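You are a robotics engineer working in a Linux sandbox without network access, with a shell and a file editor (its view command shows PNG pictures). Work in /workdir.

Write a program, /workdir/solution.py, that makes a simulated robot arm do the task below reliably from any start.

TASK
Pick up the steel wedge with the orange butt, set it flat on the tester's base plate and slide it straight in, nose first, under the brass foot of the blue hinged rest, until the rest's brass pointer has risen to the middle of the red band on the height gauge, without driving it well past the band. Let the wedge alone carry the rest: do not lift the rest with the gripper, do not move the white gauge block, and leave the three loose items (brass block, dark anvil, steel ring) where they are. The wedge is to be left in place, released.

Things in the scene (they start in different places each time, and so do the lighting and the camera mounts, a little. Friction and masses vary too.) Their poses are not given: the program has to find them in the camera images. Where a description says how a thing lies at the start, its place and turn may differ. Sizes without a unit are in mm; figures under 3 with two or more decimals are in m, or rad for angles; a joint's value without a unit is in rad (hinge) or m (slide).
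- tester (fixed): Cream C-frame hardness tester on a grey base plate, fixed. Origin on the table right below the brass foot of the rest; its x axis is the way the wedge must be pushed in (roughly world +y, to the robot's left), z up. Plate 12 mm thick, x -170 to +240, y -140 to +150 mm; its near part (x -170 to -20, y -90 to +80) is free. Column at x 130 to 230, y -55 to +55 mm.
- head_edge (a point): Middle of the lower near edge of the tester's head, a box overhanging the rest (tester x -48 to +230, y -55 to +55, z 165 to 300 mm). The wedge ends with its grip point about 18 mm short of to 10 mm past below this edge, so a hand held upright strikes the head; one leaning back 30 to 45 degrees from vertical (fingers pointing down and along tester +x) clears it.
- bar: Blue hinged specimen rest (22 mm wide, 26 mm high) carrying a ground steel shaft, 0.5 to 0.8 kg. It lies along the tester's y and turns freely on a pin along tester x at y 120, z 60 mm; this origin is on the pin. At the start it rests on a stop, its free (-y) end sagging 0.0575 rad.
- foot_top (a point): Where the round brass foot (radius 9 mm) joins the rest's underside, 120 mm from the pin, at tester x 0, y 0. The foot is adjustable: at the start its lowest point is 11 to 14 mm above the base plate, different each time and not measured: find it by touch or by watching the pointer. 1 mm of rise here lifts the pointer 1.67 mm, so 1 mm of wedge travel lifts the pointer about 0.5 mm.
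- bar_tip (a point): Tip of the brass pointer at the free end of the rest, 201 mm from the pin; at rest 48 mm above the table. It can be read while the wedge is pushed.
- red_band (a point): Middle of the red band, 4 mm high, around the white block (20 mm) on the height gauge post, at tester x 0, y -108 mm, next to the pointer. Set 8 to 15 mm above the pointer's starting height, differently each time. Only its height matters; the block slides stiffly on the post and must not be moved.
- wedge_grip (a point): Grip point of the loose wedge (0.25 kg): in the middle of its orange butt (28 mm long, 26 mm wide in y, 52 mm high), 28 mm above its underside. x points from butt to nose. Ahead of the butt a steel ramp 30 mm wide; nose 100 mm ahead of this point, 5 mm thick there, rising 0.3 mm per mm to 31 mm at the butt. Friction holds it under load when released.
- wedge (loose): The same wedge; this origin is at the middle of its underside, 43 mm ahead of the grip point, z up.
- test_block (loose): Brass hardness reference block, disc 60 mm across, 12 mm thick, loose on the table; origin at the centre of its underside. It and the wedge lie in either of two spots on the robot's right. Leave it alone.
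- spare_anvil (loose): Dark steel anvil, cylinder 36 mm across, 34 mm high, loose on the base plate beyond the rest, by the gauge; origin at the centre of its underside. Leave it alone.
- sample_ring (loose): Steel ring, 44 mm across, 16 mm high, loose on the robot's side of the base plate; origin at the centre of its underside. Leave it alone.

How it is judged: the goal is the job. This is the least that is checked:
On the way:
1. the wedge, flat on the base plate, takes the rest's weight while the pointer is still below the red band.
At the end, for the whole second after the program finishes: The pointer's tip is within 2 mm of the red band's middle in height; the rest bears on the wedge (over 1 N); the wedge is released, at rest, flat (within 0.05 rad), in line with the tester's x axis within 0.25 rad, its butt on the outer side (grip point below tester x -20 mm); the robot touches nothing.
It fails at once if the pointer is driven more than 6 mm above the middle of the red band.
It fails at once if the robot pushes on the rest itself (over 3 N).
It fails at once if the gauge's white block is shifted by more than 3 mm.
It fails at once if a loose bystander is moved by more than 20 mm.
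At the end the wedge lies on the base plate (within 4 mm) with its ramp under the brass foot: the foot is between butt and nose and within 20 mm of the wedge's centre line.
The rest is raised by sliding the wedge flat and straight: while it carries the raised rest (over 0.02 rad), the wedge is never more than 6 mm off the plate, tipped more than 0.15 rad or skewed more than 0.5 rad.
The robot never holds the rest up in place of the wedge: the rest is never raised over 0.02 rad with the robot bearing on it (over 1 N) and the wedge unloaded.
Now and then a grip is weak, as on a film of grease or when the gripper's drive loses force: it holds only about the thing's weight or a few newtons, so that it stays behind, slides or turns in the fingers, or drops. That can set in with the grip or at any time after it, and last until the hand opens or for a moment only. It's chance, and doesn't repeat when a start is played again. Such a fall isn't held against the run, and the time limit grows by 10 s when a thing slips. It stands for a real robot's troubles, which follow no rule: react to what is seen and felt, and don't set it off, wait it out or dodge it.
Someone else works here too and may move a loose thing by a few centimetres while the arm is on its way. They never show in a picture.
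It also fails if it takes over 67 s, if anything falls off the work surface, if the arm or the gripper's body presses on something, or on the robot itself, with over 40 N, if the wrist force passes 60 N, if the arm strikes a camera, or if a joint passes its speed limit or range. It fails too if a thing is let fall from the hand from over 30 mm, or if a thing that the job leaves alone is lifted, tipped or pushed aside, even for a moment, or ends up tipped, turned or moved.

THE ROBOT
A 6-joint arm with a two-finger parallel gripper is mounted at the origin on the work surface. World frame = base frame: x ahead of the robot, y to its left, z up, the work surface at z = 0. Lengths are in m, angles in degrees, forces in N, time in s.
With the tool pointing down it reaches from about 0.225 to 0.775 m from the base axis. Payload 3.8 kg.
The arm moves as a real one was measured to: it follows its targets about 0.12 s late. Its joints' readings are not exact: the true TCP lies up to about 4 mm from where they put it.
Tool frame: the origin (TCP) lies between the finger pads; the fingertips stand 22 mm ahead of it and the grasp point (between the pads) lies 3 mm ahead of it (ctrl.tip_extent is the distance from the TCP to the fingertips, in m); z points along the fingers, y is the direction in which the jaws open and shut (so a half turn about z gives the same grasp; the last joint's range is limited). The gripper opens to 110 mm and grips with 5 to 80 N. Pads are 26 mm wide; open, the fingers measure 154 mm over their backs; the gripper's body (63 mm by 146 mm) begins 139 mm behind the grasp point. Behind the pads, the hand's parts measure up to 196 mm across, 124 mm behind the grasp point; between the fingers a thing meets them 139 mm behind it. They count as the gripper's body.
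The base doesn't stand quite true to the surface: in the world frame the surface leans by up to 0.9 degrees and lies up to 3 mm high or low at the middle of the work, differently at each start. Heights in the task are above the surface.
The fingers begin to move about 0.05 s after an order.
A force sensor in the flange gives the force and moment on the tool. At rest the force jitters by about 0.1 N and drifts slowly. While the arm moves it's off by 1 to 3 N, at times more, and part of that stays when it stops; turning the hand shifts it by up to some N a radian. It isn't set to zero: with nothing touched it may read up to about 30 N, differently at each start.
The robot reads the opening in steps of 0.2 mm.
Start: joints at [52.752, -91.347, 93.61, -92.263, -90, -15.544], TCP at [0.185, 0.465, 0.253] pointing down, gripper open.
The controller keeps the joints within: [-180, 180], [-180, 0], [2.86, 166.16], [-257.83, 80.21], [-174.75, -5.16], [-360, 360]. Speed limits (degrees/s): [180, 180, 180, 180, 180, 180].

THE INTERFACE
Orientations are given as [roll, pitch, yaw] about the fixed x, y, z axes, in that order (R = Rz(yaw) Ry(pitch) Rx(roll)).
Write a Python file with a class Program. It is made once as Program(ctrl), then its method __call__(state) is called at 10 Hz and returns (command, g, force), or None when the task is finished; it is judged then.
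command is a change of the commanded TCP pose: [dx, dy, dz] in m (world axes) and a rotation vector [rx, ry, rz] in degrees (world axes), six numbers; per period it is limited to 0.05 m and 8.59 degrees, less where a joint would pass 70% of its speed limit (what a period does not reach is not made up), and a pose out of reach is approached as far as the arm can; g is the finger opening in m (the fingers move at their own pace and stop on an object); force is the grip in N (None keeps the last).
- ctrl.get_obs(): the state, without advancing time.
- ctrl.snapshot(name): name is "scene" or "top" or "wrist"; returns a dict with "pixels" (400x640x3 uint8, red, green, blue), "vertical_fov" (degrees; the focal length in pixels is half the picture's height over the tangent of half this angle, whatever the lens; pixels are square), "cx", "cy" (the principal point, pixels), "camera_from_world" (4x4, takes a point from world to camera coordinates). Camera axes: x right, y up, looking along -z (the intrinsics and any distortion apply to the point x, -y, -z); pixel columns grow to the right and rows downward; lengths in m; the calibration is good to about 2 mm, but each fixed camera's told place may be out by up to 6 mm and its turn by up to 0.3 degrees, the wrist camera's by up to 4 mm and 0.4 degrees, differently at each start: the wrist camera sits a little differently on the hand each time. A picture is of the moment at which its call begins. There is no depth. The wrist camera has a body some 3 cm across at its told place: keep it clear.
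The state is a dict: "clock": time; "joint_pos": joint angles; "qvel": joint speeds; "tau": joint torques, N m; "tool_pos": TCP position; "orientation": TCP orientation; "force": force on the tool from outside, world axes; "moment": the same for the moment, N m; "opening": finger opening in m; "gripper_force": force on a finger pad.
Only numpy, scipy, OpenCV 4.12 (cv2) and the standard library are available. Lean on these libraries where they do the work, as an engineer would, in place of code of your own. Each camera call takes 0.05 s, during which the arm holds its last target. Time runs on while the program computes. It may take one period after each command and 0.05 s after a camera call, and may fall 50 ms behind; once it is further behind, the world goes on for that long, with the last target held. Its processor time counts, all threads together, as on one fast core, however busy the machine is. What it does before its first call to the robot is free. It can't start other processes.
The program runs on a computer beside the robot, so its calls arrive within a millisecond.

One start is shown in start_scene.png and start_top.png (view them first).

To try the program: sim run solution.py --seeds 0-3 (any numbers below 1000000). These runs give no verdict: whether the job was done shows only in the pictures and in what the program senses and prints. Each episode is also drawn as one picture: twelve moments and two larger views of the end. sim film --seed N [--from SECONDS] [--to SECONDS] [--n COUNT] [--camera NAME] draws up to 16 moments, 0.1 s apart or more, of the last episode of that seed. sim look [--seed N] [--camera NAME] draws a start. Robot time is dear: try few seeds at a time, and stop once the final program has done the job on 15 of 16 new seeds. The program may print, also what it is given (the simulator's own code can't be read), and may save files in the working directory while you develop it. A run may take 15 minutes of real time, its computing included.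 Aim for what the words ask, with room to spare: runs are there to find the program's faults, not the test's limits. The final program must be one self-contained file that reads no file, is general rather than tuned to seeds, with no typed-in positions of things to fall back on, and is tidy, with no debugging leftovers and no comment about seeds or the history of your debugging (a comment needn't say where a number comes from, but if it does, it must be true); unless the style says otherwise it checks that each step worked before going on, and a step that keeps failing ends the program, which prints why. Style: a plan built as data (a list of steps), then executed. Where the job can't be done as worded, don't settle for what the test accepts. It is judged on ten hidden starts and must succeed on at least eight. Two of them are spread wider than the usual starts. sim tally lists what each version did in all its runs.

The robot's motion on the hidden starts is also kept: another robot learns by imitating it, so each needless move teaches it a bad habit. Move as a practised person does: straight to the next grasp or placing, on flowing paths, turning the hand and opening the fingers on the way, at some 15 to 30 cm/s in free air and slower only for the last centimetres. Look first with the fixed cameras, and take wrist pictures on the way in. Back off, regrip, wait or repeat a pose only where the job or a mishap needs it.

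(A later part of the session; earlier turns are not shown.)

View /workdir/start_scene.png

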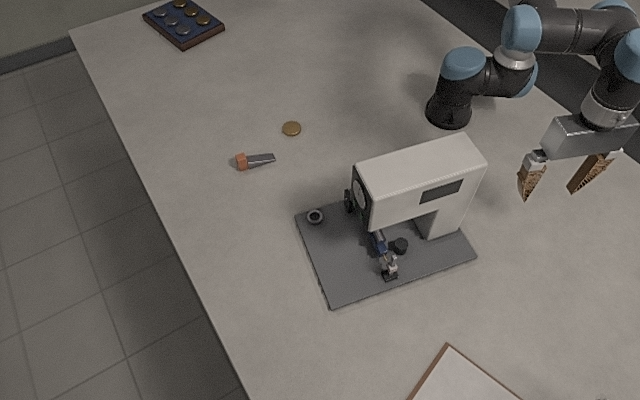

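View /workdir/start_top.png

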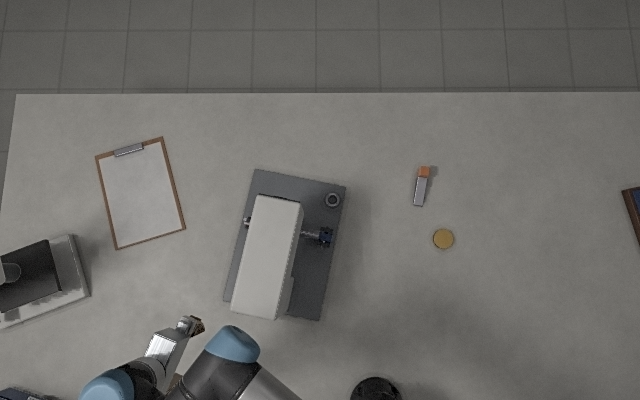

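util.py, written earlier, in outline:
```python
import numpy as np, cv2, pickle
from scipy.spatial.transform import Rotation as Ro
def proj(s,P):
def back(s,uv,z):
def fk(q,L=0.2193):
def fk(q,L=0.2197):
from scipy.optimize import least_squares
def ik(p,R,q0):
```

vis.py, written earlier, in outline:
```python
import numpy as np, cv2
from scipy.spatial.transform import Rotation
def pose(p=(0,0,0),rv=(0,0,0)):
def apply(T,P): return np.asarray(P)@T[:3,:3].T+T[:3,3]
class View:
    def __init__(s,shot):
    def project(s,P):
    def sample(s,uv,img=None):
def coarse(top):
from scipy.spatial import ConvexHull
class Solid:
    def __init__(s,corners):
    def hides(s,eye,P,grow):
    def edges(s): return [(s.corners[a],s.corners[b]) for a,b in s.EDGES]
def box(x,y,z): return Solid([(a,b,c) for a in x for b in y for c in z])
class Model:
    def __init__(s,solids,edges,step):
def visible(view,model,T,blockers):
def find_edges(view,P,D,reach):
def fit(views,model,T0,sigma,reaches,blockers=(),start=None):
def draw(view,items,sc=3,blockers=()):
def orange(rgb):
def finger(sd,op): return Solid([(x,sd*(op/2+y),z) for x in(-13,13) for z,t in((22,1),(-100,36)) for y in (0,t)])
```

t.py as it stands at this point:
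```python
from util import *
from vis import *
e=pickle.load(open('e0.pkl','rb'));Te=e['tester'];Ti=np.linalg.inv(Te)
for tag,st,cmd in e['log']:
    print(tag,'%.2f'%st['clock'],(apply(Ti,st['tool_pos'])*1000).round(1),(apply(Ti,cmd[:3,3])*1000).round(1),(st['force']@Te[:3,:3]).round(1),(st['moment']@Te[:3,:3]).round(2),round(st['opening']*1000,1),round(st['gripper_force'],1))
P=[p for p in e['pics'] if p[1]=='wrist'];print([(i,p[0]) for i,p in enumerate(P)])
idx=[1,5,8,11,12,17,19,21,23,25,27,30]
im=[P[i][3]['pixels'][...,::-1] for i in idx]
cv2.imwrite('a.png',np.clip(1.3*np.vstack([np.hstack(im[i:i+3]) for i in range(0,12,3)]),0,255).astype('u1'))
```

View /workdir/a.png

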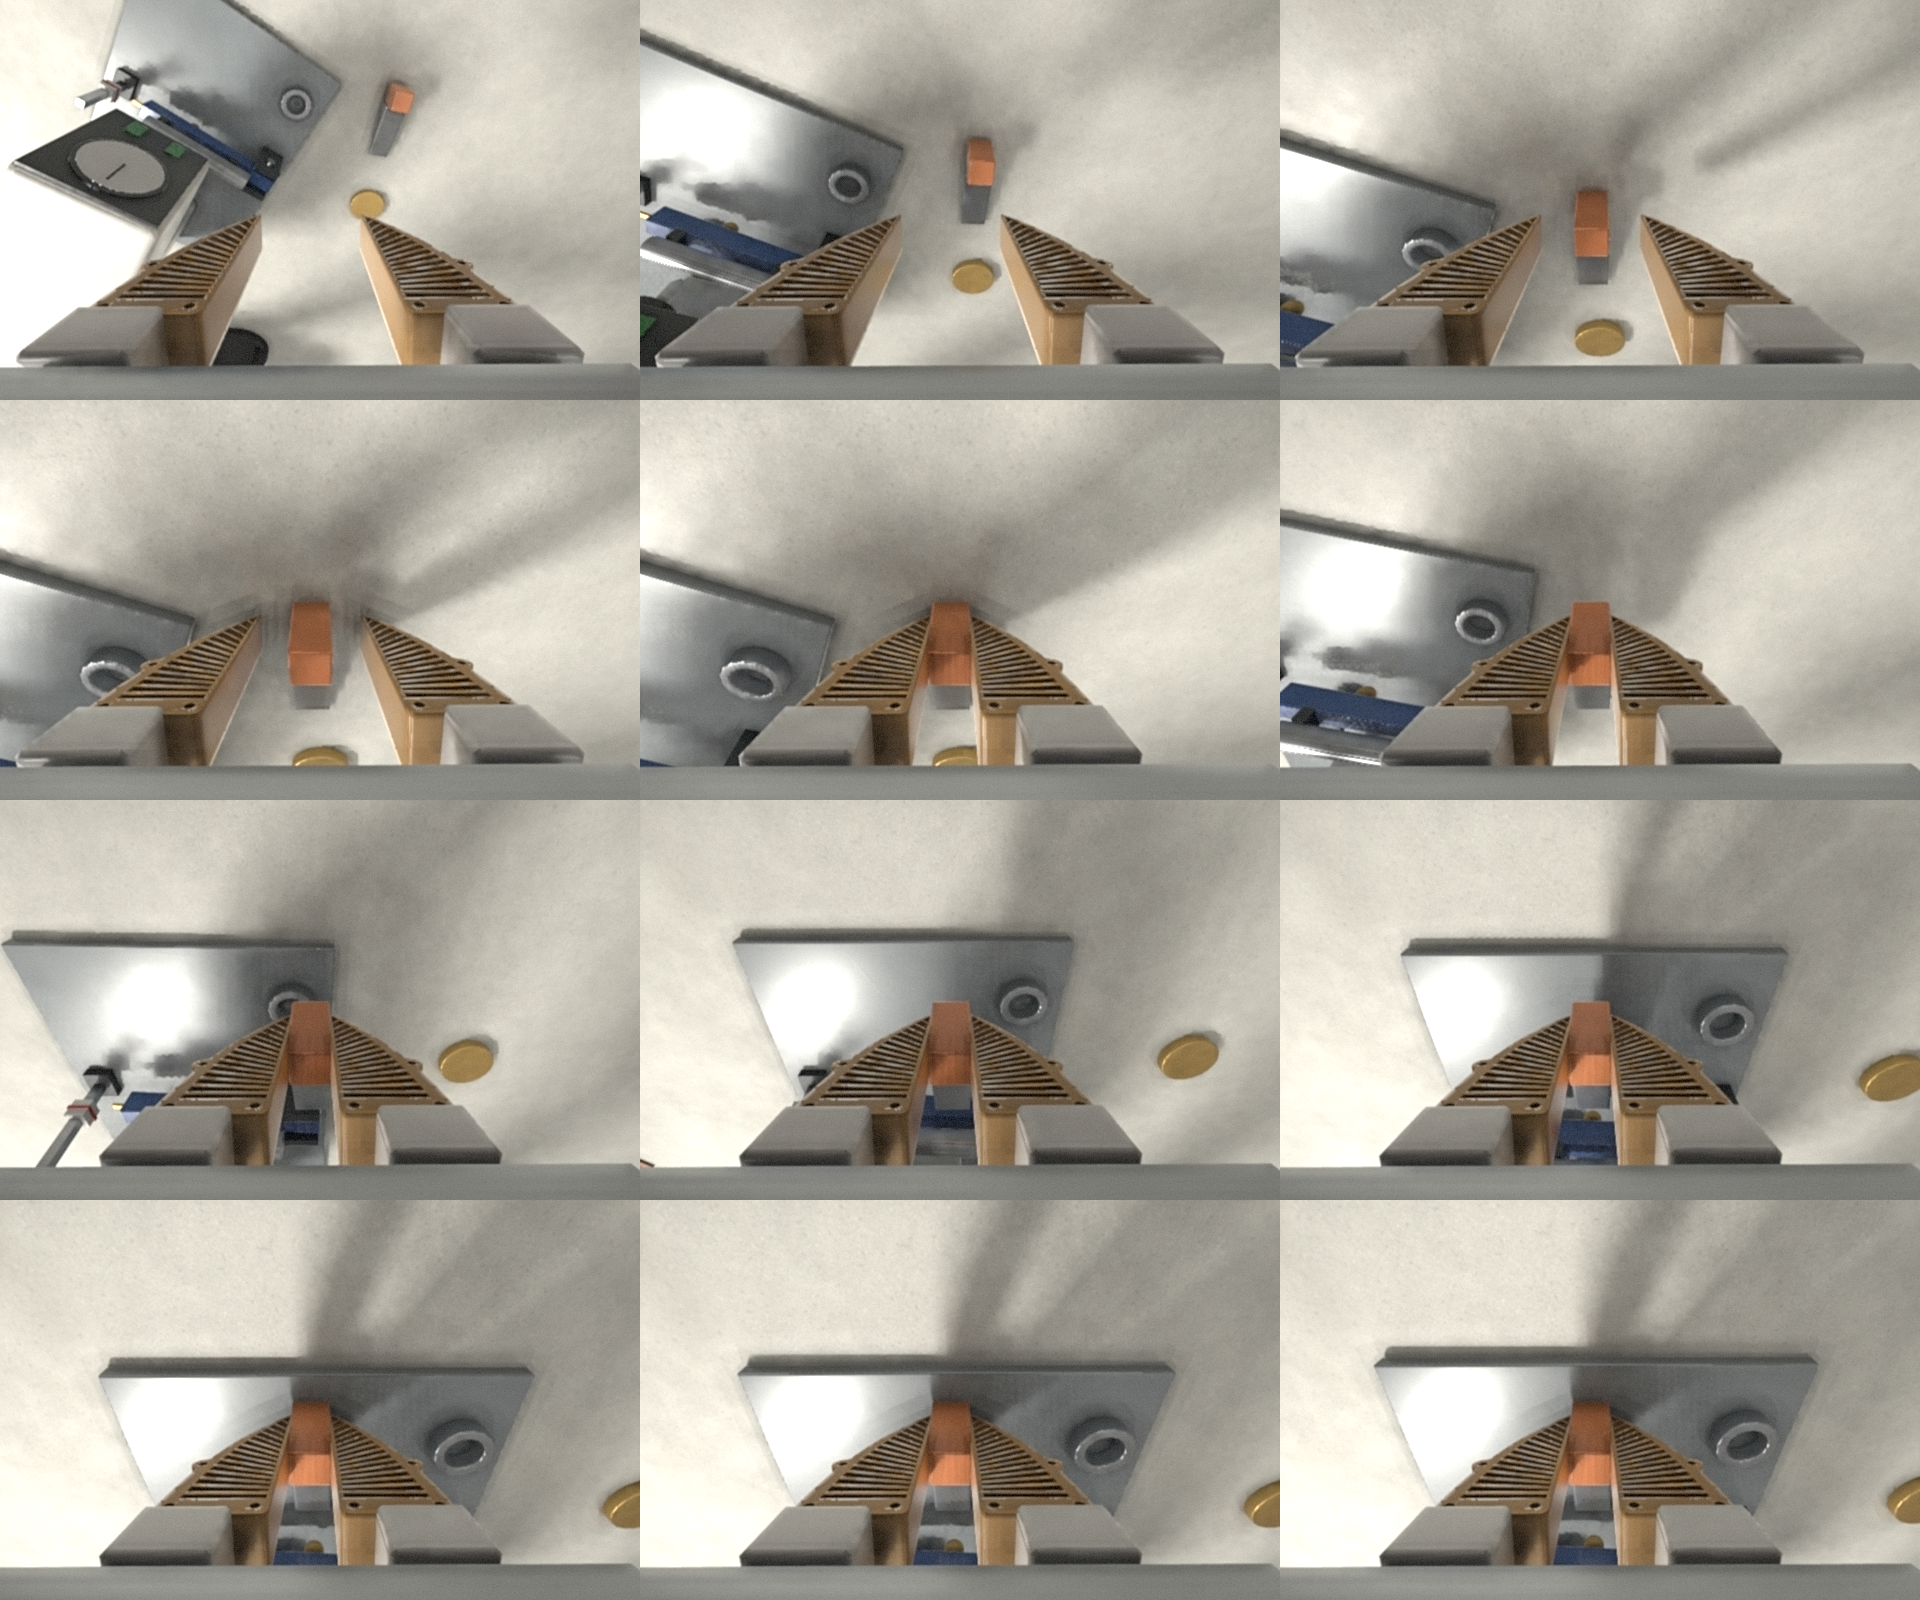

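```bash
cd /workdir; cat > t.py <<'E'
from util import *
from vis import *
e=pickle.load(open('e0.pkl','rb'));Te=e['tester'];Ti=np.linalg.inv(Te)
P=[p for p in e['pics'] if p[1]=='wrist']
def crop(i,pt,w=60,h=45,sc=5):
    v=View(P[i][3]);c=v.project(apply(Te,pt)).astype(int);im=cv2.copyMakeBorder(P[i][3]['pixels'][...,::-1],200,200,200,200,0)
    x,y=np.clip(c,-100,[700,500])+200
    o=cv2.resize(im[y-h:y+h,x-w:x+w],None,fx=sc,fy=sc,interpolation=2);cv2.putText(o,str(i),(5,25),0,1,(0,255,0),2);return o
im=[crop(i,(0,-.09,.05)) for i in (1,2,3,18,19,62,63,64)]+[crop(i,(0,0,.05)) for i in (23,35,45,55)]
cv2.imwrite('a.png',np.clip(1.15*np.vstack([np.hstack(im[i:i+3]) for i in range(0,12,3)]),0,255).astype('u1'))
cv2.imwrite('b.png',np.vstack([cv2.resize(P[i][3]['pixels'][a:a+200,:320,::-1],None,fx=5,fy=5,interpolation=2) for i,a in ((1,30),(19,200))]))
E
python3 t.py
```

View /workdir/a.png

View /workdir/b.png

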